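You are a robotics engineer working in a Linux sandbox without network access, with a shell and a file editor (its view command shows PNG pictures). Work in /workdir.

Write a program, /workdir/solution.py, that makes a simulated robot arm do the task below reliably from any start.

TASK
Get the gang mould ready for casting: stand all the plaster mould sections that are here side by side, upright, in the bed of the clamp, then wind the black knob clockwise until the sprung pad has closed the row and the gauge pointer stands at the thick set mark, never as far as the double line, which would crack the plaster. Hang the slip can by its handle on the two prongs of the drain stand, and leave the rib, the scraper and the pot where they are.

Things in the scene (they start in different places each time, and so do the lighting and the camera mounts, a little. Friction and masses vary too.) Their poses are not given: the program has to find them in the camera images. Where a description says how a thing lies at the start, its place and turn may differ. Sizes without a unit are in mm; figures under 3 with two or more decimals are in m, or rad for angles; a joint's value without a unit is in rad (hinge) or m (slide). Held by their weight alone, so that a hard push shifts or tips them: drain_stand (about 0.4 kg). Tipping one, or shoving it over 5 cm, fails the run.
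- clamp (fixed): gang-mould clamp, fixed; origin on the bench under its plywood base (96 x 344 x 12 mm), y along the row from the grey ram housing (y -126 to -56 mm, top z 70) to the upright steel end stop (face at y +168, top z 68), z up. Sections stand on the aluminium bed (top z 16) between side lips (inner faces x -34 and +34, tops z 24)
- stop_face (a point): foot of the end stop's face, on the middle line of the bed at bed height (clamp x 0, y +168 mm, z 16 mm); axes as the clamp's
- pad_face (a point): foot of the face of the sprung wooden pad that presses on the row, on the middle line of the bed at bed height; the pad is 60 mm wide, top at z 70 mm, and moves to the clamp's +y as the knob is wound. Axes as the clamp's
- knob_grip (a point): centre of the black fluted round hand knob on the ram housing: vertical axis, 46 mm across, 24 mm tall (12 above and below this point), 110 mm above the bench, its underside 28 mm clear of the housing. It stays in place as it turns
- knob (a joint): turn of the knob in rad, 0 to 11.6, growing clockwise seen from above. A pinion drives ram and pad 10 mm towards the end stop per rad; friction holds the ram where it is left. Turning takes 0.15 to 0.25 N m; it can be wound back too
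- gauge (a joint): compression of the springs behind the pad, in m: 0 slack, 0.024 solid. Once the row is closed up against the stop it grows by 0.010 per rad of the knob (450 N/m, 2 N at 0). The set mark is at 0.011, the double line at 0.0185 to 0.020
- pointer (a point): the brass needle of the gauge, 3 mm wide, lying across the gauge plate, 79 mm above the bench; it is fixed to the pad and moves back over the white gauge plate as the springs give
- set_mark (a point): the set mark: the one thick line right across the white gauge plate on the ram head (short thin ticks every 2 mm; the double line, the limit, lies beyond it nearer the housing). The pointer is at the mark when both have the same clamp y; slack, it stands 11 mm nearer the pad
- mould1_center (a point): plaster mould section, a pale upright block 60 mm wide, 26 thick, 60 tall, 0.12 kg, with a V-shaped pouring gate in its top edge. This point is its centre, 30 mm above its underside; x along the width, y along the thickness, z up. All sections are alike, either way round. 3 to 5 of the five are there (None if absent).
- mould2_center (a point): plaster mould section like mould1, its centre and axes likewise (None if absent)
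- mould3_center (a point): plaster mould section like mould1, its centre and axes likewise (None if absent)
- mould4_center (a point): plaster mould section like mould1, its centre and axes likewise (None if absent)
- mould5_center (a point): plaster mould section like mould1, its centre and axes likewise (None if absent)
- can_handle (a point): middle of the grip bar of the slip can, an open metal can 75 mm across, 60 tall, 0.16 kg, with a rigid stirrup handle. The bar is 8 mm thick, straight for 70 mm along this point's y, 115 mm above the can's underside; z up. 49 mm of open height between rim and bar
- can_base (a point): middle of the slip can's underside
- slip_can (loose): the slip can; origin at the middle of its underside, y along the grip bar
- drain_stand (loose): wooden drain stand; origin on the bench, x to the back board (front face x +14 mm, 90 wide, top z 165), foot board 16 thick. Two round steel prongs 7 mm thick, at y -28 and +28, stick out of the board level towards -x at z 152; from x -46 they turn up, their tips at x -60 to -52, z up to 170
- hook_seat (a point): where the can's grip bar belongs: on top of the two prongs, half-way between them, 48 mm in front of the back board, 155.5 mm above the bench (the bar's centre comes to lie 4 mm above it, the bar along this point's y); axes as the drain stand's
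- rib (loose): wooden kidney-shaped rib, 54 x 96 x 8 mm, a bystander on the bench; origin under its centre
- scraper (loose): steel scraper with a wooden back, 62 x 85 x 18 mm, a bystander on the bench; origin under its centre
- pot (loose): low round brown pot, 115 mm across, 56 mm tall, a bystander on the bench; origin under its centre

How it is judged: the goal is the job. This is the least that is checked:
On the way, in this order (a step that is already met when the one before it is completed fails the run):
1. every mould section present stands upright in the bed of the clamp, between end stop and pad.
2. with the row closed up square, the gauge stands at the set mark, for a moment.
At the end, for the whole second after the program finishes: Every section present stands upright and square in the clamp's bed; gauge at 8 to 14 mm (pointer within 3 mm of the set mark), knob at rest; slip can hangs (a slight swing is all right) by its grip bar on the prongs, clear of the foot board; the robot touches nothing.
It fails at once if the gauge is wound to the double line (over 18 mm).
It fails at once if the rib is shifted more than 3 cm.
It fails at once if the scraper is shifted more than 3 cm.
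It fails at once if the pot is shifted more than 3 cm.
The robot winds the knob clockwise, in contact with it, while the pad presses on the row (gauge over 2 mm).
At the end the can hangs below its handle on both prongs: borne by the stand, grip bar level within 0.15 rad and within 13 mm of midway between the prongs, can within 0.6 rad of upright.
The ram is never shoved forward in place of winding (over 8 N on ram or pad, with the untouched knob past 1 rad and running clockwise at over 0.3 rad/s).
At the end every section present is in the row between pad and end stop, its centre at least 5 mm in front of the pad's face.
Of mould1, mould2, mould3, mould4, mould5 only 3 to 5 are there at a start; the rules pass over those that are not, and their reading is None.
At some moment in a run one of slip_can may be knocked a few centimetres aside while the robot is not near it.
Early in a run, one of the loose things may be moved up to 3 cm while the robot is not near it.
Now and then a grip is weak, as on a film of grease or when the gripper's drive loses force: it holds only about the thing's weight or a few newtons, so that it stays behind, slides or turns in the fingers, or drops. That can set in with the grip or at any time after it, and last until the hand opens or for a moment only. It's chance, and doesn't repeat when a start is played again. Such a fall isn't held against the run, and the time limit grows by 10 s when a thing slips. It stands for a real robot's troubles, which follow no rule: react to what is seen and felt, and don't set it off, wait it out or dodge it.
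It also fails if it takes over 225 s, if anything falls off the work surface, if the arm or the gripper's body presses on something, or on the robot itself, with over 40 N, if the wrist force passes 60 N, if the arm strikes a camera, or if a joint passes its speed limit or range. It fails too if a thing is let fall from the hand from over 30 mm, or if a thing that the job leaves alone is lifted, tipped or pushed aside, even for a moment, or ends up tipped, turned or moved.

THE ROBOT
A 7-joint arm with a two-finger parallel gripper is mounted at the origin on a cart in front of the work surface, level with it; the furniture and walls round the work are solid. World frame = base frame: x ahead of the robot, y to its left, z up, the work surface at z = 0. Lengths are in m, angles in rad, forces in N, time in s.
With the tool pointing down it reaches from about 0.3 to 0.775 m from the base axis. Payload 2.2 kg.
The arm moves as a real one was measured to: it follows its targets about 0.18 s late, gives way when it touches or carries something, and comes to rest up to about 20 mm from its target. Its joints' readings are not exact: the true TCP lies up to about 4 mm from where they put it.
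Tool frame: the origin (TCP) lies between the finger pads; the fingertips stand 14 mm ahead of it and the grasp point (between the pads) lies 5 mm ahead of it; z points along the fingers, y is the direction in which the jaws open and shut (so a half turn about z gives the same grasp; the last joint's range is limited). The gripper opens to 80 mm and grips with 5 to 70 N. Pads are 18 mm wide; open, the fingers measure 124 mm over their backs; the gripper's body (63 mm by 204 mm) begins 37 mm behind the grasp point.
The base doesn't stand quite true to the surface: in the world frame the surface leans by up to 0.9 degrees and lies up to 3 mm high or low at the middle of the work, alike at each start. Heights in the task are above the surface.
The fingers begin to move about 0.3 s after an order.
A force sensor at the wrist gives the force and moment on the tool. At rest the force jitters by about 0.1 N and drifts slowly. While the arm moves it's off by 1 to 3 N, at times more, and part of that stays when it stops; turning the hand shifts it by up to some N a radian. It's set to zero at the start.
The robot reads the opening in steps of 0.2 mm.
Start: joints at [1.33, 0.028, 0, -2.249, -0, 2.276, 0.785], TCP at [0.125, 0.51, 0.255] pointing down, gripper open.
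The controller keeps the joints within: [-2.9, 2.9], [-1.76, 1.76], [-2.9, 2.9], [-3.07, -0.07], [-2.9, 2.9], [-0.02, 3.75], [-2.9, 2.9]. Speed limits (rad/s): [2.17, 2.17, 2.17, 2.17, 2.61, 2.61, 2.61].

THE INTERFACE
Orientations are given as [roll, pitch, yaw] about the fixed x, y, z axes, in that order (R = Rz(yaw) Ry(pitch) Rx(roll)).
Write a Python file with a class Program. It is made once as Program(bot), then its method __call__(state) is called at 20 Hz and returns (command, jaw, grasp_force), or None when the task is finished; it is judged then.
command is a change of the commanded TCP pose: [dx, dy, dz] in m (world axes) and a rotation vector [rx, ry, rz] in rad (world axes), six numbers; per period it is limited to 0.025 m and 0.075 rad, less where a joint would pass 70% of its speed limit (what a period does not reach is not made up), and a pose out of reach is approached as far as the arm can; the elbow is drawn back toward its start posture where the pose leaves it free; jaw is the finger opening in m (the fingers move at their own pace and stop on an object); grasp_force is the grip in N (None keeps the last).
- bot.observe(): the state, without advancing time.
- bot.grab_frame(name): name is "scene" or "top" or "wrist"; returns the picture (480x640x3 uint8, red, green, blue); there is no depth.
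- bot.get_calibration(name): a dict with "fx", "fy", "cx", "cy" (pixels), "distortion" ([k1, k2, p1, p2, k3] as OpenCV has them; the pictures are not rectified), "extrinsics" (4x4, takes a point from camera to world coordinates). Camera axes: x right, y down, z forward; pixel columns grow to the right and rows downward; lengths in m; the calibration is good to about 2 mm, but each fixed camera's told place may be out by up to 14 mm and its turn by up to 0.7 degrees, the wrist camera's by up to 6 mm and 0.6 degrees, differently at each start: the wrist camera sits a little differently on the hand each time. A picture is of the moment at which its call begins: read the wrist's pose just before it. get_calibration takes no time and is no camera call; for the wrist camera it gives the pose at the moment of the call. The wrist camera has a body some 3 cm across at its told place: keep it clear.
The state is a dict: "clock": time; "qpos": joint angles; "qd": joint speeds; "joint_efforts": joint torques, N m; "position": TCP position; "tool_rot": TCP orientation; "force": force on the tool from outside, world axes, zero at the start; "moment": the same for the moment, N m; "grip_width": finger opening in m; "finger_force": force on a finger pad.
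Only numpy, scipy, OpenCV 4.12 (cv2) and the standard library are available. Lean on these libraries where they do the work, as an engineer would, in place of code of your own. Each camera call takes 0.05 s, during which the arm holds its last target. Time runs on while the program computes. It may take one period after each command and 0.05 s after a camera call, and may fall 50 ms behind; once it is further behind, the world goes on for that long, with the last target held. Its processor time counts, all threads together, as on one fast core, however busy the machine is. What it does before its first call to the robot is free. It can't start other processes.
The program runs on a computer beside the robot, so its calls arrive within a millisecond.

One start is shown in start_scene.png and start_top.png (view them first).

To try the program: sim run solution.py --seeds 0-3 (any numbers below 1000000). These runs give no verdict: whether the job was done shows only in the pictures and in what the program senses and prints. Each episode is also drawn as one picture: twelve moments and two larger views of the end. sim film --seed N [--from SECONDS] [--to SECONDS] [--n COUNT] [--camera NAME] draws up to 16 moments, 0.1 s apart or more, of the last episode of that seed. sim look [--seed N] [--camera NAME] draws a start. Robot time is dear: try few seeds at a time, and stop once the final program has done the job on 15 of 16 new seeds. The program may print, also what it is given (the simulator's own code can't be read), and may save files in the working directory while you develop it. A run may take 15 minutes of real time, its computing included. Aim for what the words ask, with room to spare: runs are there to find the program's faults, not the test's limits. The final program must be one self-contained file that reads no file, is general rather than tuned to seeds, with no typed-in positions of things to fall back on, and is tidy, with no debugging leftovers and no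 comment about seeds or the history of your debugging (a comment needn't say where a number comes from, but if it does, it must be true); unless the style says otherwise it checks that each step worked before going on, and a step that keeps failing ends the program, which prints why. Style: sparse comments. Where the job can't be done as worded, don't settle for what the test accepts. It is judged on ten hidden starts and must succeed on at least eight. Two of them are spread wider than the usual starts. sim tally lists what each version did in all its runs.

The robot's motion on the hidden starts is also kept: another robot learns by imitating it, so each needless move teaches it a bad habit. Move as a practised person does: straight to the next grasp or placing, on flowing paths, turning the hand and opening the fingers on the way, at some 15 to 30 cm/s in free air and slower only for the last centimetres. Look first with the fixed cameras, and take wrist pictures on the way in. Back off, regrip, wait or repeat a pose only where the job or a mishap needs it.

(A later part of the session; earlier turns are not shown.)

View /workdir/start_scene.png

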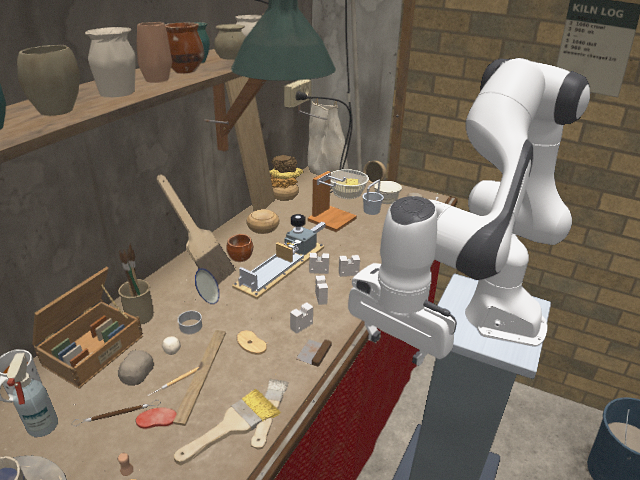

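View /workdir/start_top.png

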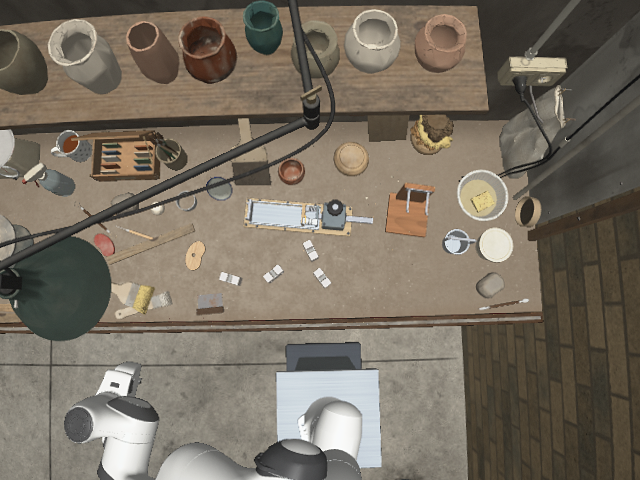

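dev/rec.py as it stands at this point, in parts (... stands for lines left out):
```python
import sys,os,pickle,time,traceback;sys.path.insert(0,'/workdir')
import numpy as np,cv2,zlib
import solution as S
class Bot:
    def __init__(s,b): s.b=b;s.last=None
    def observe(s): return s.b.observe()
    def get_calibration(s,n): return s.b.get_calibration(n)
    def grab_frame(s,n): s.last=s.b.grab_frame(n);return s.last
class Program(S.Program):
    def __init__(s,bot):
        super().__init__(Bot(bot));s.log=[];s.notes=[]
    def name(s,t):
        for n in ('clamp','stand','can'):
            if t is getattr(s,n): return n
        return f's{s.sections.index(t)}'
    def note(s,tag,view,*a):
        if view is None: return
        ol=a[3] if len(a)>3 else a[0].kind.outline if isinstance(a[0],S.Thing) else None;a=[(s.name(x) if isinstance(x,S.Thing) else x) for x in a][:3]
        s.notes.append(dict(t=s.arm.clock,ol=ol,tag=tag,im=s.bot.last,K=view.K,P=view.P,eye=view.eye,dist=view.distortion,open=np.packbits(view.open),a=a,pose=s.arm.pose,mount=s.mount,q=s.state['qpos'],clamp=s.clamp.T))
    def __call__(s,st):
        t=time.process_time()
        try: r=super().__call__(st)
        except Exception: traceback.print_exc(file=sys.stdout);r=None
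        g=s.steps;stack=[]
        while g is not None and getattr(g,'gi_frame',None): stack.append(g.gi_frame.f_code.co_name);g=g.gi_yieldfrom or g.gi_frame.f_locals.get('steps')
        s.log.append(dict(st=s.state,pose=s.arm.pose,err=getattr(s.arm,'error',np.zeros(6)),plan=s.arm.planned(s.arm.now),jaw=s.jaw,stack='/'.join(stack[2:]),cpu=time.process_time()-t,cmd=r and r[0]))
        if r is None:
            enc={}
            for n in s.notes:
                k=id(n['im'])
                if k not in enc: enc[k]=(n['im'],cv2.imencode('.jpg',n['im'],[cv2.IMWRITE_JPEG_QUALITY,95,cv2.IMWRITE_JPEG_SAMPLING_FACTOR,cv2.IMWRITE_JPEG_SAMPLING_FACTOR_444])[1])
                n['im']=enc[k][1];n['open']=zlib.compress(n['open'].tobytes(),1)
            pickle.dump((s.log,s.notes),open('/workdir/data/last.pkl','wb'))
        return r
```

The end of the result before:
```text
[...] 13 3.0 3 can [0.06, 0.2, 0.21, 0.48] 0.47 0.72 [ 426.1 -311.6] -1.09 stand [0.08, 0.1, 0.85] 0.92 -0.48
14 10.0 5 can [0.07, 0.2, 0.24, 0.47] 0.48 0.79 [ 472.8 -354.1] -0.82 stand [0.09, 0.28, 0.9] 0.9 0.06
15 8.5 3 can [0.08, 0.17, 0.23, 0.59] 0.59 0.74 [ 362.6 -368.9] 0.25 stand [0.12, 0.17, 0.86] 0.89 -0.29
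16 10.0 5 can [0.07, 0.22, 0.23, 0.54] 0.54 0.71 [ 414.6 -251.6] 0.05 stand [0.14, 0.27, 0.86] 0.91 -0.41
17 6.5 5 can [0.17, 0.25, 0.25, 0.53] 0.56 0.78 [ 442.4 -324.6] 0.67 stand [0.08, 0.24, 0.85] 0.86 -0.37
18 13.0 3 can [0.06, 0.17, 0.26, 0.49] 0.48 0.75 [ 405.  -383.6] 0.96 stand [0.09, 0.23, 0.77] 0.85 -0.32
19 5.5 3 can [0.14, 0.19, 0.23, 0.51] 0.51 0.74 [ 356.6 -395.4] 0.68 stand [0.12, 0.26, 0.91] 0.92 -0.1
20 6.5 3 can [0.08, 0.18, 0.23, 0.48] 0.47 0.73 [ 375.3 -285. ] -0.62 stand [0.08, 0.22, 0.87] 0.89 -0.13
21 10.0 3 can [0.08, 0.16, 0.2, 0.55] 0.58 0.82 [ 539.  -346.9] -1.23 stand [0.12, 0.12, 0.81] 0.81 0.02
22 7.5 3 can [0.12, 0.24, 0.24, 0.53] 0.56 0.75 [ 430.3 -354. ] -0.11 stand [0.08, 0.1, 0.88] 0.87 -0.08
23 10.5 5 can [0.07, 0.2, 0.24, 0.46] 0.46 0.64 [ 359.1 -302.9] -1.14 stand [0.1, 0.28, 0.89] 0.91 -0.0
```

```bash
cd /workdir && python3 - <<'E'
s=open('solution.py').read()
def rep(a,b,n=1):
    global s
    assert s.count(a)==n,(a,s.count(a))
    s=s.replace(a,b)
def between(a,b,new):
    global s
    i=s.index(a);j=s.index(b,i) if b else len(s);s=s[:i]+new+s[j:]
rep('''def yaw_range(position):
    bearing = np.arctan2(position[1], position[0])
    return bearing - 1.9, bearing + 3.5
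''','''def bearing(position):
    return np.arctan2(position[1], position[0])


def yaw_range(position):
    return bearing(position) - 1.9, bearing(position) + 3.5
''')
between("JOINT_RANGE =","def kinematics",'''JOINT_LOW = np.array([-2.9, -1.76, -2.9, -3.07, -2.9, -.02, -2.9])
JOINT_HIGH = np.array([2.9, 1.76, 2.9, -.07, 2.9, 3.75, 2.9])
JOINT_STEP = .67 * PERIOD * np.array([2.17, 2.17, 2.17, 2.17, 2.61, 2.61, 2.61])
READING_ERROR = np.array([0, 0, 0, 0, .025, -.004, -.045])
FRICTION = np.array([.66, 1, .75, .8, .95, .7, .55])
STIFFNESS = np.diag([59., 42, 95, 21, 47, 43, 14]), np.diag([340., 340, 340, 18, 18, 18])
DAMPING = np.diag([5, 7.3, 10.9, 4.8, 3.2, 4.2, 1.6]), np.diag([30, 30, 30, 2.3, 2.3, 2.3])
MASS, LAG = 2.3, .227
GAIN, TRIM_GAIN, SPEED_GAIN, STICTION_GAIN = .55, 3.6, .058, 250
TURN_RATE, WRIST_RATE = 1.3, 1.45
SHORTEST_RAMP = .3


''')
rep('''    bearing = np.arctan2(T[1, 3], T[0, 3])
    q = np.array([bearing, .3, 0, -2.2, 0, 2.5, bearing + np.pi / 4 - vector(T)[3]])''','''    base = bearing(T[:3, 3])
    q = np.array([base, .3, 0, -2.2, 0, 2.5, base + np.pi / 4 - vector(T)[3]])''')
rep("(q > JOINT_RANGE[:, 0] + .15).all() and (q < JOINT_RANGE[:, 1] - .15).all()","(q > JOINT_LOW + .15).all() and (q < JOINT_HIGH - .15).all()")
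rep('''    def __init__(self, change, speed, start=0., bow=0.):
        self.change, self.bow, self.start = np.array(change, float), bow, start''','''    def __init__(self, change, speed, bow=0., wrist_turn=0.):
        self.change, self.bow, self.start = np.array(change, float), bow, 0.''')
rep("np.linalg.norm(self.change[3:]) / TURN_RATE)","np.linalg.norm(self.change[3:]) / TURN_RATE, abs(wrist_turn) / WRIST_RATE)")
between("    def glide(self, change, speed","    def halt",'''    def speed(self):
        return (self.planned(self.now) - self.planned(self.now - .02)) / .02

    def add(self, glide, delay=0.):
        glide.start = self.now + delay
        self.glides.append(glide)
        return glide

    def glide(self, change, speed, delay=0.):
        return self.add(Glide(change, speed), delay)

    def braking(self):
        """A glide that is now at the planned speed and about to slow down, and where it sets out from."""
        brake = Glide(self.speed() * SHORTEST_RAMP, np.inf)
        brake.start = self.now - brake.ramp
        return brake, self.planned(self.now) - brake.at(self.now)

''')
between("        def speed(at):","        self.sent = nudged",'''        def joint_speeds(at):
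            return to_joints @ twist(hand(self.planned(at - .04)), hand(self.planned(at + .04))) / .08

        self.error = twist(self.pose, hand(self.planned(due)))
        play = self.play * np.array([1, 1, 1, 5, 5, 5])
        error = to_joints @ (self.error - np.clip(self.error, -play, play))
        coming, present = joint_speeds(t - .06), joint_speeds(due)
        step = PERIOD * np.clip(error, -.012, .012)
        self.trim = np.clip(self.trim + TRIM_GAIN * step / (1 + (present / .55) ** 2), -.07, .07)
        self.slide += (np.sign(coming) - self.slide) * np.minimum(1, abs(coming) / .06)
        self.slide = np.clip(self.slide + STICTION_GAIN * step / (1 + (self.qd / .013) ** 2), -1, 1)
        stiffness, damping = (joints + J.T @ tool @ J for joints, tool in (STIFFNESS, DAMPING))
        acceleration = (joint_speeds(t - .05) - joint_speeds(t - .15)) / .1
        torque = FRICTION * self.slide + damping @ coming + MASS * J[:3].T @ J[:3] @ acceleration
        extra = (self.trim - READING_ERROR + np.linalg.solve(stiffness, torque)
                 + GAIN * np.clip(error, -.05, .05) + SPEED_GAIN * (present - self.qd))
        change = twist(self.sent, nudged(hand(self.planned(t - LAG / 2)), J @ extra))
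        change /= max(1, np.linalg.norm(change[:3]) / .0245, np.linalg.norm(change[3:]) / .074,
                      abs(to_joints @ change / JOINT_STEP).max())
''')
rep("self.trim, self.slide = -READING_ERROR, np.zeros(7)","self.trim, self.slide = np.zeros(7), np.zeros(7)")
rep('''    The plan's time, `now`, stands still while a picture is taken, as the arm's target does.
''','''    The plan's time, `now`, stands still while a picture is taken, as the arm's target does.
    Errors within `play` are not fought, so that the hand gives way to what it touches.
''')
between("OPEN, FORCE = .08, 40",None,'''OPEN, FORCE = .08, 40
TILT = np.pi / 4
ACROSS_WIDTH = [Grasp((0, 0, 46), 60, s * QUARTER) for s in SIDES]
ACROSS_THICKNESS = [Grasp((0, 0, 44), 26, yaw) for yaw in (0, np.pi)]
ACROSS_FACE = [Grasp((d * np.cos(yaw), d * np.sin(yaw), z), 60, yaw)
               for d, z in ((0, 20), (0, 28), (16, 28), (-16, 28)) for yaw in np.arange(4) * QUARTER]
BY_THE_BAR = [Grasp((0, 0, 117.5), 8, s * QUARTER, roll=roll) for roll in (0, .3, -.3, .55, -.55) for s in SIDES]

# Each way to tip a fallen section a quarter turn: the grasp, and the section's new axes in its old ones.
TIP_FLAT = [(Grasp((0, 15, 21), 60, -QUARTER, -TILT), pose(mm(0, -30, 13), (-QUARTER, 0, 0)))]
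TIP_SIDE = [(Grasp((s * 15, 0, 45), 26, (1 + s) * QUARTER, -TILT), pose(mm(-s * 30, 0, 30), (0, s * QUARTER, 0)))
            for s in SIDES]


# ---------------------------------------------------------------- the job

TRAVEL, CLIMB, TOUCHDOWN = .28, .2, .04
LEVEL = np.array([1, 1, 0, 1, 1, 1])
THICKNESS, GAP, STOP_Y, BED_Z, ENTRY_Z = mm(26, 3, 168, 16, 35)
PITCH = .01
TRIES = 6


class Thing:
    def __init__(self, kind, T):
        self.kind, self.T, self.from_top = kind, T, T
        self.freedom = FIXED if kind is CLAMP_KIND else STANDING
        self.seen = -np.inf
        self.lost = self.unchecked = False
        self.tries = self.misses = 0

    def at(self, *point):
        return apply(self.T, mm(*point))

    @property
    def summit(self):
        return apply(self.T, (0, 0, self.kind.solid[1, 2]))

    def shown(self, view):
        return view.sees(apply(self.T, self.kind.outline.points)).mean()


class Program:
    def __init__(self, bot):
        self.bot = bot
        self.arm = self.state = None
        self.jaw = OPEN
        self.load = self.grasp = self.gripped = self.in_hand = None
        self.slid = False
        self.last_picture = -np.inf
        self.top_error = np.eye(4)
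        self.row = []
        self.gauge = None
        self.at_knob = self.wound = self.hung = False
        self.steps = self.job()

    def __call__(self, state):
        self.arm = self.arm or Arm(state)
        self.sense()
        try:
            next(self.steps)
        except StopIteration:
            return None
        except Failed as why:
            print(f'Stopped: {why}')
            return None
        self.sense()
        return self.arm.command(), self.jaw, FORCE

    def sense(self):
        self.state = self.bot.observe()
        self.arm.sense(self.state)

    def job(self):
        self.look_round()
        yield
        while len(self.row) < len(self.sections) or any(s.unchecked or s.lost for s in self.row):
            yield from self.attempt(self.load_section())
        while not self.wound:
            yield from self.attempt(self.wind())
        gauge = self.gauge
        while not self.hung:
            yield from self.attempt(self.hang_can())
        print(f'Done: {len(self.row)} sections clamped, gauge at {gauge / MM:.1f} mm, can hung')

    def attempt(self, steps):
        """Run a step under watch; after a mishap, leave the hand empty and at rest."""
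        try:
            for _ in steps:
                self.watch()
                yield
        except Mishap as what:
            print(f'{self.arm.clock:.1f} s: {what}')
            yield from self.let_go()

    def count_try(self, thing, what):
        thing.tries += 1
        if thing.tries > TRIES:
            raise Failed(f'{what} keeps failing')

    def watch(self):
        if np.linalg.norm(self.arm.error[:3]) > .025 or np.linalg.norm(self.state['force']) > 28:
            raise Mishap('the hand is held up')
        if not self.load:
            return
        if not self.holding():
            raise Mishap(f'the {self.load.kind.name} slipped out')
        if self.slid or self.grip_is_weak():
            brake, origin = self.arm.braking()
            if self.headroom(origin + brake.change, bare=True) is not None:
                raise Mishap(f'the grip on the {self.load.kind.name} is weak')

    def holding(self):
        return self.state['grip_width'] > self.grasp.width - 5 * MM

    def grip_is_weak(self):
        return self.state['finger_force'] < FORCE / 4

    def let_go(self):
        arm, thing = self.arm, self.load
        arm.halt()
        if np.linalg.norm(arm.error[:3]) > 8 * MM:
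            arm.glide(np.r_[-arm.error[:3], 0, 0, 0], CLIMB)
        if thing:
            if self.holding():
                gap, weight = self.headroom(arm.goal, bare=False), self.state['force'][2]
                down = arm.glide(lift(-gap), np.clip(gap / .5, TOUCHDOWN, CLIMB))
                while arm.now < down.end + .1 and self.holding() and self.state['force'][2] < weight + 8:
                    yield
                arm.halt()
                arm.play = 4 * MM
            thing.T, thing.lost = arm.pose @ self.in_hand, True
        yield from self.release(self.grasp.opening if thing else self.jaw or OPEN)
        yield from self.until(arm.end)

    # ------------------------------------------------------------ seeing

    def look_round(self):
        self.wrist, self.top = self.bot.get_calibration('wrist'), self.bot.get_calibration('top')
        told = inverse(kinematics(self.state['qpos'])[0]) @ self.wrist['extrinsics']
        self.mount = calibrate_mount(View(self.wrist, told).develop(self.bot.grab_frame('wrist')), told)
        view = self.top_view()
        clamp, stand, can, sections = survey(view)
        self.clamp, self.stand, self.can = Thing(CLAMP_KIND, clamp), Thing(STAND_KIND, stand), Thing(CAN_KIND, can)
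        self.sections = [Thing(UPRIGHT, T) for T in sections]
        self.things = [self.clamp, self.stand, self.can] + self.sections
        self.mark = find_pad(view, clamp) - NEEDLE_TO_PAD - SET
        self.clutter, self.free = map_bench(view, self.things)

    def top_view(self):
        return View(self.top, self.top['extrinsics']).develop(self.bot.grab_frame('top'))

    def wrist_view(self):
        """What the wrist camera has in sight now, before any picture is taken."""
        self.sense()
        tool, view = self.arm.pose, View(self.wrist, self.arm.pose @ self.mount)
        view.cover(tool, [PALM] + fingers(self.state['grip_width'] - 4 * MM))
        if self.load in self.sections:
            view.cover(tool @ self.in_hand, [self.load.kind.solid])
        return view

    def look_from_above(self):
        """Follow whatever has been moved aside since the first look."""
        view = self.top_view()
        for thing in [t for t in self.things[1:] if not t.tries]:
            outline = thing.kind.outline
            least = .36 if thing is self.can else .7
            if score(view, outline, thing.from_top) < least:
                _, T = sweep(view, outline, thing.from_top, .06 if thing is self.can else .036, .3, 4 * MM)
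                T, _ = refine(view, outline, T, ON_BENCH, (2, 2, 1))
                if score(view, outline, T) > least:
                    thing.from_top, thing.T, thing.seen = T, self.top_error @ T, -np.inf
                yield

    def look(self, target):
        """Take a wrist picture if one is due and of use; true if it fixed the target's pose."""
        arm = self.arm
        overdue = arm.now - self.last_picture - .24 - .4 * abs(arm.speed()[3])
        if overdue < 0:
            return False
        view = self.wrist_view()
        enough = {self.clamp: .25, self.stand: .45, self.can: .7}
        shown = [t for t in self.things if t is not self.load and not t.lost and t.shown(view) > enough.get(t, .85)]
        due = [t for t in shown if t is target or t.unchecked]
        if not due and not (self.load and overdue > .3):
            return False
        self.last_picture = arm.now
        view.develop(self.bot.grab_frame('wrist'))
        if self.load:
            self.check_load(view)
        due += sorted((t for t in shown if t not in due and t.seen < arm.now - 3), key=lambda t: t.seen)[:1]
        found = [t for t in due if self.locate(view, t)]
        if self.clamp in found:
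            self.mark, self.gauge = read_gauge(view, self.clamp.T) or (self.mark, self.gauge)
        for section in due:
            if section.unchecked:
                self.check_seat(section, section in found)
        return target in found

    def locate(self, view, thing):
        T, outline = thing.T, thing.kind.outline
        if self.arm.now > thing.seen + 1:
            settled = thing.lost or thing in self.row or (thing is self.clamp and thing.seen > 0)
            span = .008 if settled else .06 if thing is self.can else .042
            turn = .03 if thing is self.clamp else .08 if settled else .3
            _, T = sweep(view, outline, T, span, turn, max(span / 14, 1.5 * MM))
        T, quality = refine(view, outline, T, thing.freedom)
        if quality < .4:
            return False
        if thing is self.clamp or all(t.seen < 0 for t in self.things):
            turn = heading(T) - heading(thing.from_top) if thing is self.clamp else 0
            self.top_error = pose(T[:3, 3], (0, 0, turn)) @ pose(-thing.from_top[:3, 3])
            for other in self.things:
                if other.seen < 0:
                    other.T = self.top_error @ other.from_top
        thing.T, thing.seen, thing.lost = T, self.arm.now, False
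        return True

    def check_load(self, view):
        if self.grasp not in ACROSS_WIDTH + BY_THE_BAR:
            return
        own = View(self.wrist, self.mount)
        own.cover(np.eye(4), [PALM])
        own.logs = view.logs
        swing = .05 if self.load is self.can else 1e-4
        freedom = np.r_[mm(3, .3, 3), swing, swing / 2, 1e-4]
        T, quality = refine(own, self.load.kind.outline, self.in_hand, freedom, (8, 4, 2))
        point = self.grasp.T[:3, 3]
        self.slid = quality < .25 or np.linalg.norm(apply(T, point) - apply(self.gripped, point)) > 5 * MM
        if quality >= .25:
            self.in_hand = T

    def search(self, thing):
        """Find how a lost thing lies now: between the fingers if it is still there, or else from higher up."""
        arm = self.arm
        view = self.wrist_view()
        if thing.T[2, 2] > .995 and thing.shown(view) > .6:
            thing.seen = arm.now - 2
            if self.locate(view.develop(self.bot.grab_frame('wrist')), thing):
                return
        place = np.r_[thing.T[:2, 3], self.clamp.T[2, 3]]
        yaw = np.clip(arm.goal[3], *yaw_range(place))
        for height in np.array([.15, .21, .27]) + .06 * (thing is self.can):
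            spot = np.r_[place + (-.03 * np.cos(yaw), -.03 * np.sin(yaw), height), yaw, 0, 0]
            yield from self.fly(lambda: spot, None)
            yield from self.until(arm.end + .2)
            view = self.wrist_view().develop(self.bot.grab_frame('wrist'))
            if thing is self.can:
                match, kind, T = find_can(view, place, heading(thing.T))
            else:
                match, kind, T = find_section(view, place, [s.summit for s in self.sections if not s.lost])
            if match > .4:
                upright = T[2, 2] > np.cos(.09)
                if upright:
                    T, _ = refine(view, kind.outline, pose(T[:3, 3], (0, 0, heading(T))), STANDING)
                thing.kind, thing.T, thing.seen, thing.lost = kind, T, arm.now, False
                thing.freedom = STANDING if upright else LEANING * [1, 1, 1, .3, .3, 1]
                return
        raise Failed(f'the {thing.kind.name} cannot be found again')

    # ------------------------------------------------------------ keeping clear

    def obstacles(self, but, clutter=True):
        points = [apply(t.T, t.kind.roof) for t in self.things if t is not but]
        return np.vstack(points + [apply(self.top_error, self.clutter)] * clutter)

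    def bodies(self, T):
        """The frames and solids of the hand at T and of what it carries."""
        bodies = [(T, HAND + fingers(self.grasp.width if self.load else self.jaw))]
        if self.load:
            bodies.append((T @ self.in_hand, [self.load.kind.solid]))
        return bodies

    def clear(self, v, points, margin):
        return all(shortfall(T, solids, points, margin) < -4 * MM for T, solids in self.bodies(hand(v)))

    def headroom(self, v, bare):
        """How far the load at v is above what is under it; if `bare`, None unless that is bare bench."""
        T, solids = self.bodies(hand(v))[1]
        to_bench = lowest(T, solids) - self.clamp.T[2, 3]
        to_things = -shortfall(T, solids, self.obstacles(self.load, clutter=bare), 5 * MM * bare)
        return None if bare and to_things < to_bench else max(0, min(to_bench, to_things))

    def room(self, T, grasp, points):
        """Sideways clearance of the open hand at T, up to 12 mm; negative if it cannot get there."""
        solids = HAND + fingers(grasp.opening)
        room = next((m for m in mm(12, 8, 4, 1) if shortfall(T, solids, points, m) < -4 * MM), -1)
        return room if room > 0 and reachable(T) else -1

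    def best_grasp(self, thing, grasps, yaw):
        """The roomiest of the grasps, then the one nearest the yaw, as (room, grasp)."""
        def merit(option):
            v = vector(thing.T @ option[1].T)
            return min(option[0], 8 * MM), -abs(v[3] - yaw) - 9 * abs(v[5])

        points = self.obstacles(thing, clutter=False)
        return max(((self.room(thing.T @ g.T, g, points), g) for g in grasps), key=merit)

    def heights(self, start, across, points):
        """Shares of the way along a level glide, and the least height of the hand at each."""
        length = np.linalg.norm(across.change[:2]) + .04 * np.linalg.norm(across.change[3:])
        shares = (1 - np.cos(np.linspace(.1, np.pi - .1, 22))) / 2
        heights = np.full(len(shares), -1.)
        for i, share in enumerate(shares):
            way = length * min(share, 1 - share)
            if way < 2 * MM:
                continue
            for T, solids in self.bodies(hand(start + across.offset(share))):
                bench = self.clamp.T[2, 3] + min(.02, way) - lowest(T, solids)
                needed = max(bench, shortfall(T, solids, points, min(.014, .25 * way)))
                heights[i] = max(heights[i], start[2] + needed + min(.01, way))
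        return shares, heights

    # ------------------------------------------------------------ moving

    def until(self, time, thing=None, target=None):
        while self.arm.now < time - 1e-6:
            if thing and self.look(thing):
                self.steer(target)
            yield

    def steer(self, target):
        """Bend the path to a new sighting; returns when the hand will have made up the bulk of it."""
        change = (target() - self.arm.goal) * LEVEL
        change[3] = wrap(change[3])
        size = np.linalg.norm(change[:2]) + .03 * np.linalg.norm(change[3:])
        if size < .4 * MM:
            return 0
        end = self.arm.glide(change, .12).end
        return end - .3 if size > 5 * MM else 0

    def route(self, start, aim, floor):
        """A level glide towards the aim, straight or bowed round what is in the way, and its heights."""
        change, points = (aim - start) * LEVEL, self.obstacles(self.load)
        aside = np.r_[change[1], -change[0], 0, 0, 0, 0] / max(np.linalg.norm(change[:2]), .05)
        wrist_turn = change[3] - wrap(bearing(aim) - bearing(start))
        routes = []
        for bow in (0, .035, -.035, .08, -.08):
            across = Glide(change, TRAVEL, bow * aside, wrist_turn)
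            shares, heights = self.heights(start, across, points)
            top = max(heights.max(), floor)
            routes.append((top + .4 * abs(bow), (across, top, shares, heights - 1e-4)))
            if top < floor + .012 or not self.load:
                break
        return min(routes, key=lambda route: route[0])[1]

    def fly(self, target, thing, floor=0., overlap=lambda: 0):
        """Arc to target(), which follows the sightings of the thing; returns overlap() seconds before the end."""
        def descent(depth):
            return Glide(lift(depth), np.clip(abs(depth) / .55, TOUCHDOWN, CLIMB))

        arm = self.arm
        start, aim = arm.goal, target()
        across, top, shares, heights = self.route(start, aim, max(aim[2], floor))
        up, down = Glide(lift(top - start[2]), CLIMB), descent(aim[2] - top)
        t = np.linspace(0, across.time, 60)
        passing, delays = np.interp(shares, across.share(t), t), np.arange(0, 3, PERIOD)
        lead = max([d for d in delays if d < min(.55, across.time) and
                    (top + down.change[2] * down.share(passing - across.time + d) > heights).all()], default=0)
        if top < start[2]:
            across.change[2] = up.change[2]
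            arrival = arm.add(across if across.time > up.time else Glide(across.change, CLIMB, across.bow)).end
        else:
            delay = next(d for d in delays if (start[2] + up.change[2] * up.share(passing + d) > heights).all())
            arrival = max(arm.add(up).end - .2, arm.add(across, delay).end)
        seen = thing is None or thing.seen > (0 if thing is self.clamp else arm.now - .5)
        while not seen or arm.now < arrival - lead:
            if not seen and arm.now > arrival + .8:
                thing.lost = thing not in (self.clamp, self.stand)
                raise Mishap(f'the {thing.kind.name} is not where it was')
            yield
            if self.look(thing):
                seen, arrival = True, max(arrival, self.steer(target))
        down = arm.add(descent(target()[2] - arm.goal[2]))
        if abs(down.change[2]) > 8 * MM:
            arrival = max(arrival, down.end)
        yield from self.until(arrival - overlap(), thing, target)

    def grip(self, width):
        self.jaw = 0.
        yield from self.until(self.arm.now + .35)
        deadline, last = self.arm.now + 1.2, np.inf
        while self.arm.now < deadline and abs(last - self.state['grip_width']) > .5 * MM:
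            last = self.state['grip_width']
            yield
        if abs(last - width) > 4 * MM:
            raise Mishap(f'the fingers closed to {last / MM:.0f} mm instead of {width / MM:.0f}')

    def release(self, opening, meanwhile=()):
        loose = min(self.state['grip_width'] + MM, opening - MM)
        self.jaw, self.load = opening, None
        deadline = self.arm.now + .6
        yield
        yield from meanwhile
        while self.arm.now < deadline and self.state['grip_width'] < loose:
            yield
        self.arm.play = 0.

    def pick(self, thing, grasp):
        def target():
            return vector(thing.T @ grasp.T)

        self.grasp, self.jaw = grasp, grasp.opening
        floor = 0. if thing.seen > self.arm.now - .5 else thing.summit[2] + .055
        yield from self.fly(target, thing, floor, lambda: .2)
        yield from self.grip(grasp.width)
        offset = (inverse(self.arm.pose) @ thing.T @ grasp.T)[:3, 3]
        self.in_hand = self.gripped = pose(offset * [1, 0, 1]) @ inverse(grasp.T)
        self.load, self.slid = thing, False

    def carrying(self, T):
        """Where the hand must be for its load to be at T."""
        return vector(T @ inverse(self.in_hand))

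    def set_down(self, target, thing):
        """Lower the load to target() or until it touches; true if it got there."""
        def gap():
            return arm.pose[2, 3] - target()[2]

        arm, weight = self.arm, self.state['force'][2]
        down = arm.glide(target() - arm.goal - lift(1.5 * MM), TOUCHDOWN)
        while gap() > 2 * MM and self.state['force'][2] < weight + 6 and arm.now < down.end + .6:
            if arm.now < down.end - .3 and self.look(thing):
                self.steer(target)
            yield
        if gap() > 3 * MM:
            arm.halt()
            arm.glide(lift(arm.pose[2, 3] - arm.goal[2] - 1.5 * MM), TOUCHDOWN)
        landed = gap() < 5.5 * MM
        arm.play = 4 * MM * landed
        return landed

    # ------------------------------------------------------------ the sections

    def in_clamp(self, section):
        return inverse(self.clamp.T) @ section.T

    def row_end(self, count):
        return self.in_clamp(self.row[count - 1])[1, 3] - THICKNESS / 2 if count else STOP_Y

    def slack_pad_y(self):
        return self.mark + SET + NEEDLE_TO_PAD

    def seated(self, section, place):
        """Upright between the lips, near enough the row to leave room for the rest."""
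        T, rest = self.in_clamp(section), len(self.sections) - place - 1
        least = self.slack_pad_y() + (rest * (THICKNESS + GAP) + GAP if rest else -GAP)
        return (section.kind is UPRIGHT and T[2, 2] > .995 and abs(wrap(heading(T), np.pi)) < .12
                and abs(T[0, 3]) < 6 * MM and abs(T[2, 3] - BED_Z) < 6 * MM
                and least < T[1, 3] - THICKNESS / 2 < self.row_end(place) - THICKNESS + 4 * MM)

    def check_seat(self, section, found):
        section.misses += not found
        if found or section.misses > 2:
            section.unchecked = False
            if not found or not self.seated(section, self.row.index(section)):
                section.lost = True
                raise Mishap('a section does not stand right in the bed')

    def find_lost_sections(self):
        for section in self.sections:
            if section.lost:
                section.unchecked = False
                yield from self.search(section)
        self.row = []
        for section in sorted(self.sections, key=lambda s: -self.in_clamp(s)[1, 3]):
            if self.seated(section, len(self.row)):
                self.row.append(section)
            section.unchecked = section in self.row and section.unchecked

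    def load_section(self):
        if any(s.lost for s in self.sections):
            yield from self.find_lost_sections()
        waiting = [s for s in self.sections if s not in self.row]
        if not waiting:
            yield from self.go_to_knob()
            for section in self.row:
                section.lost = section.unchecked
            self.at_knob = not any(s.lost for s in self.row)
            return
        gate = self.clamp.at(-80, self.row_end(len(self.row)) / MM, 0)
        grasps = {s: self.best_grasp(s, ACROSS_WIDTH, heading(self.clamp.T) + QUARTER)
                  if s.kind is UPRIGHT else (-1, None) for s in waiting}

        def urgency(s):
            in_the_way = s.tries > 0 and abs(self.in_clamp(s)[0, 3]) < .07
            just_seen = s.seen > self.arm.now - .2
            return in_the_way, min(grasps[s][0], 8 * MM), just_seen, -np.linalg.norm(s.T[:3, 3] - gate)

        section = max(waiting, key=urgency)
        self.count_try(section, 'loading a section')
        room, grasp = grasps[section]
        if room < 0:
            yield from self.rearrange(section)
        else:
            yield from self.pick(section, grasp)
            yield from self.place(section)

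    def place(self, section):
        """Carry the section in low over the side lip, or from above if that way is blocked."""
        arm, clamp = self.arm, self.clamp
        turn = 0 if self.grasp is ACROSS_WIDTH[1] else np.pi

        def slot(x, z, wide):
            y = self.row_end(len(self.row)) - GAP - THICKNESS / 2
            spare = y - THICKNESS / 2 - self.slack_pad_y()
            y -= wide * np.clip((spare - GAP) / 2, 0, .01) + min(spare - GAP, 0) / 2
            return self.carrying(clamp.T @ pose((x, y, z), (0, 0, turn)))

        def over_bed():
            return slot(0, ENTRY_Z, .6)

        def entry():
            return Glide(over_bed() - arm.goal, CLIMB)

        def overlap():
            inwards = entry()
            return next((d for d in (.55, .4, .25) if all(
                self.clear(arm.planned(arm.end - d + t) + inwards.at(t), points, 4 * MM)
                for t in np.linspace(0, d, 5))), .1)

        points = self.obstacles(section)
        side = np.sign(self.in_clamp(section)[0, 3])
        sideways = abs(self.in_clamp(section)[0, 3]) > .06 and all(
            self.clear(slot(side * x, ENTRY_Z, 1), points, margin) for x, margin in ((.11, .012), (.085, .006)))
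        if sideways:
            yield from self.fly(lambda: slot(.11 * side, ENTRY_Z, 1), clamp, overlap=overlap)
            yield from self.until(arm.add(entry()).end - .4, clamp, over_bed)
        else:
            yield from self.fly(lambda: slot(0, ENTRY_Z, 1), clamp, overlap=lambda: .3)
        if not (yield from self.set_down(lambda: slot(0, BED_Z, 0), clamp)):
            yield from self.until(arm.add(entry()).end, clamp, over_bed)
            if not (yield from self.set_down(lambda: slot(0, BED_Z, 0), clamp)):
                raise Mishap('the section does not go down onto the bed')
        x, y, _ = (inverse(clamp.T) @ arm.pose @ self.in_hand)[:3, 3]
        section.T, section.freedom = clamp.T @ pose((x, y, BED_Z), (0, 0, turn)), STANDING
        self.row.append(section)
        section.unchecked, section.misses = True, 0
        yield from self.release(OPEN, self.look_from_above())
        self.last_picture = arm.now + .2

    def rearrange(self, section):
        """Tip a fallen section up, or move one that cannot be gripped as needed to an open place."""
        points, near = self.obstacles(section), self.obstacles(section, clutter=False)
        tips = TIP_FLAT if section.kind is FLAT else TIP_SIDE if section.kind is ON_SIDE else []
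        lifts = ACROSS_FACE if section.kind is FLAT else ACROSS_THICKNESS + ACROSS_WIDTH
        lifts = sorted(lifts, key=lambda g: (-min(self.room(section.T @ g.T, g, near), 8 * MM), g.T[2, 3],
                                             abs(vector(section.T @ g.T)[3] - self.arm.goal[3])))
        moves = [(g, axes, ACROSS_WIDTH, points) for g, axes in tips]
        moves += [(g, np.eye(4), [g for g, _ in tips] or ACROSS_WIDTH, near) for g in lifts]
        places = apply(self.top_error, self.free)
        places = places[np.argsort(np.linalg.norm(places - section.T[:3, 3], axis=1))]
        places = [p for p in places if np.linalg.norm(points[:, :2] - p[:2], axis=1).min() > .06][:40]
        for grasp, axes, following, around in moves:
            if self.room(section.T @ grasp.T, grasp, around) < 0:
                continue
            held = inverse(axes) @ grasp.T
            straight = vector(section.T @ grasp.T)[3] - vector(held)[3]
            for place in places:
                for turn in np.array([0, 1, -1, 2, -2, 3, -3, 4]) * np.pi / 4:
                    T = pose(place, (0, 0, straight + turn))
                    if (self.room(T @ held, grasp, points) >= 8 * MM
                            and any(self.room(T @ g.T, g, points) >= 12 * MM for g in following)):
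                        yield from self.shift(section, grasp, axes, T)
                        return
        raise Failed('a section lies where it cannot be gripped')

    def shift(self, section, grasp, axes, T):
        yield from self.pick(section, grasp)
        tipped = axes[2, 2] < .5
        if tipped:
            section.kind, self.in_hand = UPRIGHT, self.in_hand @ axes
        yield from self.fly(lambda: self.carrying(T) + lift(.012), None, overlap=lambda: .2)
        yield from self.set_down(lambda: self.carrying(T), None)
        yield from self.until(self.arm.end)
        section.T, section.freedom, section.lost = T, STANDING, tipped
        yield from self.release(grasp.opening)

    # ------------------------------------------------------------ the knob

    def turn_left(self):
        if self.gauge is not None and self.gauge > 6 * MM:
            return (SET - self.gauge) / PITCH
        return (STOP_Y - len(self.row) * THICKNESS - NEEDLE_TO_PAD - self.mark) / PITCH

    def over_knob(self, z, turn):
        """The hand over the knob, with `turn` to go before its camera looks along the row."""
        position = self.clamp.at(*KNOB[:2], z)
        return np.r_[position, np.clip(heading(self.clamp.T) - 1.3 + turn, *yaw_range(position)), 0, 0]

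    def go_to_knob(self):
        self.jaw = OPEN
        yield from self.fly(lambda: self.over_knob(115, self.turn_left()), self.clamp, overlap=lambda: .2)

    def wind(self):
        self.count_try(self.clamp, 'winding the knob')
        at_knob, self.at_knob = self.at_knob, False
        if self.gauge is None:
            at_knob = False
            yield from self.view_gauge()
        if abs(self.gauge - SET) > 1.5 * MM:
            if not at_knob:
                yield from self.go_to_knob()
            yield from self.turn_knob(self.turn_left())
            yield from self.view_gauge()
        if abs(self.gauge - SET) > 1.5 * MM:
            raise Mishap(f'the gauge stands at {self.gauge / MM:.1f} mm')
        if abs(STOP_Y - self.slack_pad_y() + self.gauge - len(self.row) * THICKNESS) > 5 * MM:
            raise Failed('the row is not closed up square')
        self.wound = True

    def turn_knob(self, left):
        arm = self.arm
        while left:
            stroke = arm.goal[3] - self.over_knob(115, 0)[3]
            stroke = left if left < stroke + .25 else stroke
            yield from self.grip(46 * MM)
            arm.play, self.gauge = 3 * MM, None
            turn = arm.glide([0, 0, 0, -stroke, 0, 0], TRAVEL)
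            while arm.now < turn.end - .1:
                if self.grip_is_weak():
                    raise Mishap('the grip on the knob is weak')
                yield
            self.mark, left = self.mark + PITCH * stroke, left - stroke
            yield from self.release(OPEN, () if left else self.look_from_above())
            if left:
                yield from self.until(arm.glide(self.over_knob(115, left) - arm.goal, TRAVEL).end - .25)

    def view_gauge(self):
        """Rise over the knob until the gauge can be read."""
        arm = self.arm
        yield from self.fly(lambda: self.over_knob(290, 0), None, overlap=lambda: np.inf, land=False)
        while self.gauge is None:
            if arm.now > arm.end + .8:
                raise Mishap('the gauge cannot be read')
            if arm.now > arm.end or self.wrist_view().sees(plate_points(self.clamp.T, self.mark + 2 * MM)).all():
                self.look(self.clamp)
            if self.gauge is None:
                yield
        arm.halt()

    # ------------------------------------------------------------ the can

    def bar_on_stand(self):
        return apply(inverse(self.stand.T), self.can.at(0, 0, 115)) / MM

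    def hangs(self):
        x, y, z = self.bar_on_stand()
        return -52 < x < -10 and abs(y) < 10 and abs(z - 159.5) < 8 and abs(self.can.T[2, 1]) < .15

    def hang_can(self):
        arm, can, stand = self.arm, self.can, self.stand
        self.count_try(can, 'hanging the can')
        if can.lost:
            yield from self.search(can)
        if not self.hangs():
            room, grasp = self.best_grasp(can, BY_THE_BAR, arm.goal[3])
            if room < 0:
                raise Failed('the can stands where it cannot be gripped')
            yield from self.pick(can, grasp)
            yield from self.draw_off_stand()
            yield from self.thread_handle()
            can.T, can.seen, can.freedom = arm.pose @ self.in_hand, arm.now, LEANING
            yield from self.release(.034)
        yield from self.until(arm.glide(lift(max(0, stand.at(0, 0, 215)[2] - arm.goal[2])), CLIMB).end - .1)
        seen = False
        while not seen and arm.now < arm.end + .8:
            yield
            seen = self.look(can)
        self.hung = seen and self.hangs()
        if not self.hung:
            can.lost = True
            raise Mishap('the can does not hang on the prongs')

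    def draw_off_stand(self):
        """Take a can that has come to be on or under the prongs straight out along them."""
        x, y, z = self.bar_on_stand()
        if -100 < x < 14 and abs(y) < 75:
            yield from self.until(self.arm.glide(lift((185 - z if z > 148 else 6) * MM), .1).end - .2)
            yield from self.until(self.arm.glide(np.r_[self.stand.T[:3, 0] * (-110 - x) * MM, 0, 0, 0], .1).end)

    def thread_handle(self):
        arm, stand = self.arm, self.stand

        def hand_for(x, z, turn):
            v = vector(stand.T @ pose(mm(x, 0, z - 115), (0, 0, turn)) @ inverse(self.gripped))
            legs = mm(0, 0, 95)
            v[:3] -= hand(v)[:3, :3] @ (apply(self.in_hand, legs) - apply(self.gripped, legs))
            return v

        def bar_at(x, z):
            return lambda: hand_for(x, z, way_round)

        way_round = min((0, np.pi), key=lambda turn: (not reachable(hand(hand_for(-33, 185, turn))),
                                                      abs(hand_for(-33, 185, turn)[3] - arm.goal[3])))
        before, over = bar_at(-108, 185), bar_at(-33, 185)
        yield from self.fly(before, stand, overlap=lambda: .3)
        for _ in range(3):
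            inwards, tips = arm.glide(over() - arm.goal, .1), stand.at(-55, 0, 165)
            while arm.now < inwards.end - .35 and np.linalg.norm(stand.at(-55, 0, 165) - tips) < 8 * MM:
                if self.look(stand):
                    self.steer(over)
                yield
            if arm.now >= inwards.end - .35 and (yield from self.set_down(bar_at(-33, 159.5), stand)):
                return
            print(f'{arm.clock:.1f} s: the handle does not go onto the prongs')
            arm.halt()
            yield from self.until(arm.glide(lift(over()[2] - arm.goal[2]), .1).end - .2)
            yield from self.until(arm.glide(before() - arm.goal, .1).end + .3, stand, before)
        raise Failed('the handle keeps catching on the prongs')
''')
rep("HAND = [box","PALM = box(-30, 16, -102, 102, -40, -32)\nHAND = [box")
rep('''PLATE_Z, NEEDLE_Z, PAD_Z =''','''def find_can(view, near, yaw):
    seeds = [pose(near + (0, 0, z), (0, 0, yaw)) for z in mm(0, 16, 44)]
    _, T = max((sweep(view, CAN, T, .08, QUARTER, 5 * MM) for T in seeds), key=lambda match: match[0])
    T, quality = refine(view, CAN, T, LEANING, (10, 6, 4, 2))
    return quality, CAN_KIND, T


PLATE_Z, NEEDLE_Z, PAD_Z =''')
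# split fly into take-off and landing
between("    def fly(self, target","        seen = thing is None",'''    def take_off(self, aim, floor=0.):
        """Start an arc to above the aim; returns when it gets there, and how much sooner it may start down."""
        arm, start = self.arm, self.arm.goal
        across, top, shares, heights = self.route(start, aim, max(aim[2], floor))
        up, down = Glide(lift(top - start[2]), CLIMB), descent(aim[2] - top)
        t = np.linspace(0, across.time, 60)
        passing, delays = np.interp(shares, across.share(t), t), np.arange(0, 3, PERIOD)
        lead = max([d for d in delays if d < min(.55, across.time) and
                    (top + down.change[2] * down.share(passing - across.time + d) > heights).all()], default=0)
        if top < start[2]:
            slope = Glide(across.change + up.change, TRAVEL, across.bow, across.wrist_turn)
            return arm.add(slope).end, lead
        delay = next(d for d in delays if (start[2] + up.change[2] * up.share(passing + d) > heights).all())
        return max(arm.add(up).end - .2, arm.add(across, delay).end), lead

    def fly(self, target, thing, floor=0., overlap=lambda: 0):
        """Arc to target(), which follows the sightings of the thing; returns overlap() seconds before the end."""
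        arm = self.arm
        arrival, lead = self.take_off(target(), floor)
''')
rep("self.change, self.bow, self.start = np.array(change, float), bow, 0.","self.change, self.bow, self.wrist_turn, self.start = np.array(change, float), bow, wrist_turn, 0.")
rep("        yield from self.fly(lambda: self.over_knob(290, 0), None, overlap=lambda: np.inf, land=False)\n","        self.take_off(self.over_knob(290, 0))\n")
rep("class Thing:",'''def descent(depth):
    return Glide(lift(depth), np.clip(abs(depth) / .55, TOUCHDOWN, CLIMB))


class Thing:''')
open('solution.py','w').write(s)

open('dev/rec.py','w').write('''import sys,os,pickle,time,traceback;sys.path.insert(0,'/workdir')
import numpy as np,cv2,zlib
import solution as S
P=None
def note(tag,view,a,ol=None):
    s=P
    if not hasattr(s,'clutter'): return
    s.notes.append(dict(t=s.arm.clock,ol=ol,tag=tag,im=s.bot.last,K=view.K,P=view.P,eye=view.eye,dist=view.distortion,open=np.packbits(view.open),a=a,pose=s.arm.pose,mount=s.mount,q=s.state['qpos'],clamp=s.clamp.T))
_refine,_gauge,_fs,_fc=S.refine,S.read_gauge,S.find_section,S.find_can
def refine(view,ol,*a):
    r=_refine(view,ol,*a);f=sys._getframe(1);tag={'locate':'locate','check_load':'held','look_from_above':'moved'}.get(f.f_code.co_name)
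    if tag: note(tag,view,[P.name(f.f_locals.get('thing',P.load)),*r],ol)
    return r
def gauge(view,T): r=_gauge(view,T);note('gauge',view,[r]);return r
def found(f):
    def g(view,*a): r=f(view,*a);note('search',view,[r[1] and r[1].name+str(len(r[1].outline.points)),r[2],r[0]],r[1] and r[1].outline);return r
    return g
S.refine,S.read_gauge,S.find_section,S.find_can=refine,gauge,found(_fs),found(_fc)
class Bot:
    def __init__(s,b): s.b=b;s.last=None
    def observe(s): return s.b.observe()
    def get_calibration(s,n): return s.b.get_calibration(n)
    def grab_frame(s,n): s.last=s.b.grab_frame(n);return s.last
class Program(S.Program):
    def __init__(s,bot):
        global P;P=s
        super().__init__(Bot(bot));s.log=[];s.notes=[];s.stack=''
    def name(s,t):
        for n in ('clamp','stand','can'):
            if t is getattr(s,n): return n
        return f's{s.sections.index(t)}'
    def fault(s,r): return r
    def __call__(s,st):
        t=time.process_time()
        try: r=super().__call__(st)
        except Exception: traceback.print_exc(file=sys.stdout);r=None
        g=s.steps;stack=[]
        while g is not None and getattr(g,'gi_frame',None): stack.append(g.gi_frame.f_code.co_name);g=g.gi_yieldfrom or g.gi_frame.f_locals.get('steps')
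        s.stack='/'.join(stack[2:])
        if r: r=s.fault(r)
        s.log.append(dict(st=s.state,pose=s.arm.pose,err=s.arm.error,plan=s.arm.planned(s.arm.now),jaw=s.jaw,stack=s.stack,cpu=time.process_time()-t,cmd=r and r[0]))
        if r is None:
            enc={}
            for n in s.notes:
                k=id(n['im'])
                if k not in enc: enc[k]=(n['im'],cv2.imencode('.jpg',n['im'],[cv2.IMWRITE_JPEG_QUALITY,95,cv2.IMWRITE_JPEG_SAMPLING_FACTOR,cv2.IMWRITE_JPEG_SAMPLING_FACTOR_444])[1])
                n['im']=enc[k][1];n['open']=zlib.compress(n['open'].tobytes(),1)
            pickle.dump((s.log,s.notes),open('/workdir/data/last.pkl','wb'))
        return r
''')
E
python3 -c "import solution"; cp data/run4.pkl data/old4.pkl; dev/go.sh 2; python3 dev/plot.py 2
```

View /workdir/dev/p.png

```text
seed 2: ran (52.58 s, 0.58 s of it while the program computed)
  peaks (forces smoothed over 0.04 s; joint_speed as a share of its limit): {'wrist_N': 6.4, 'joint_speed': 0.55}
  printed:
    Done: 5 sections clamped, gauge at 11.1 mm, can hung
seed 2 drawn, picture: /workdir/pics/film_32_2.png
```

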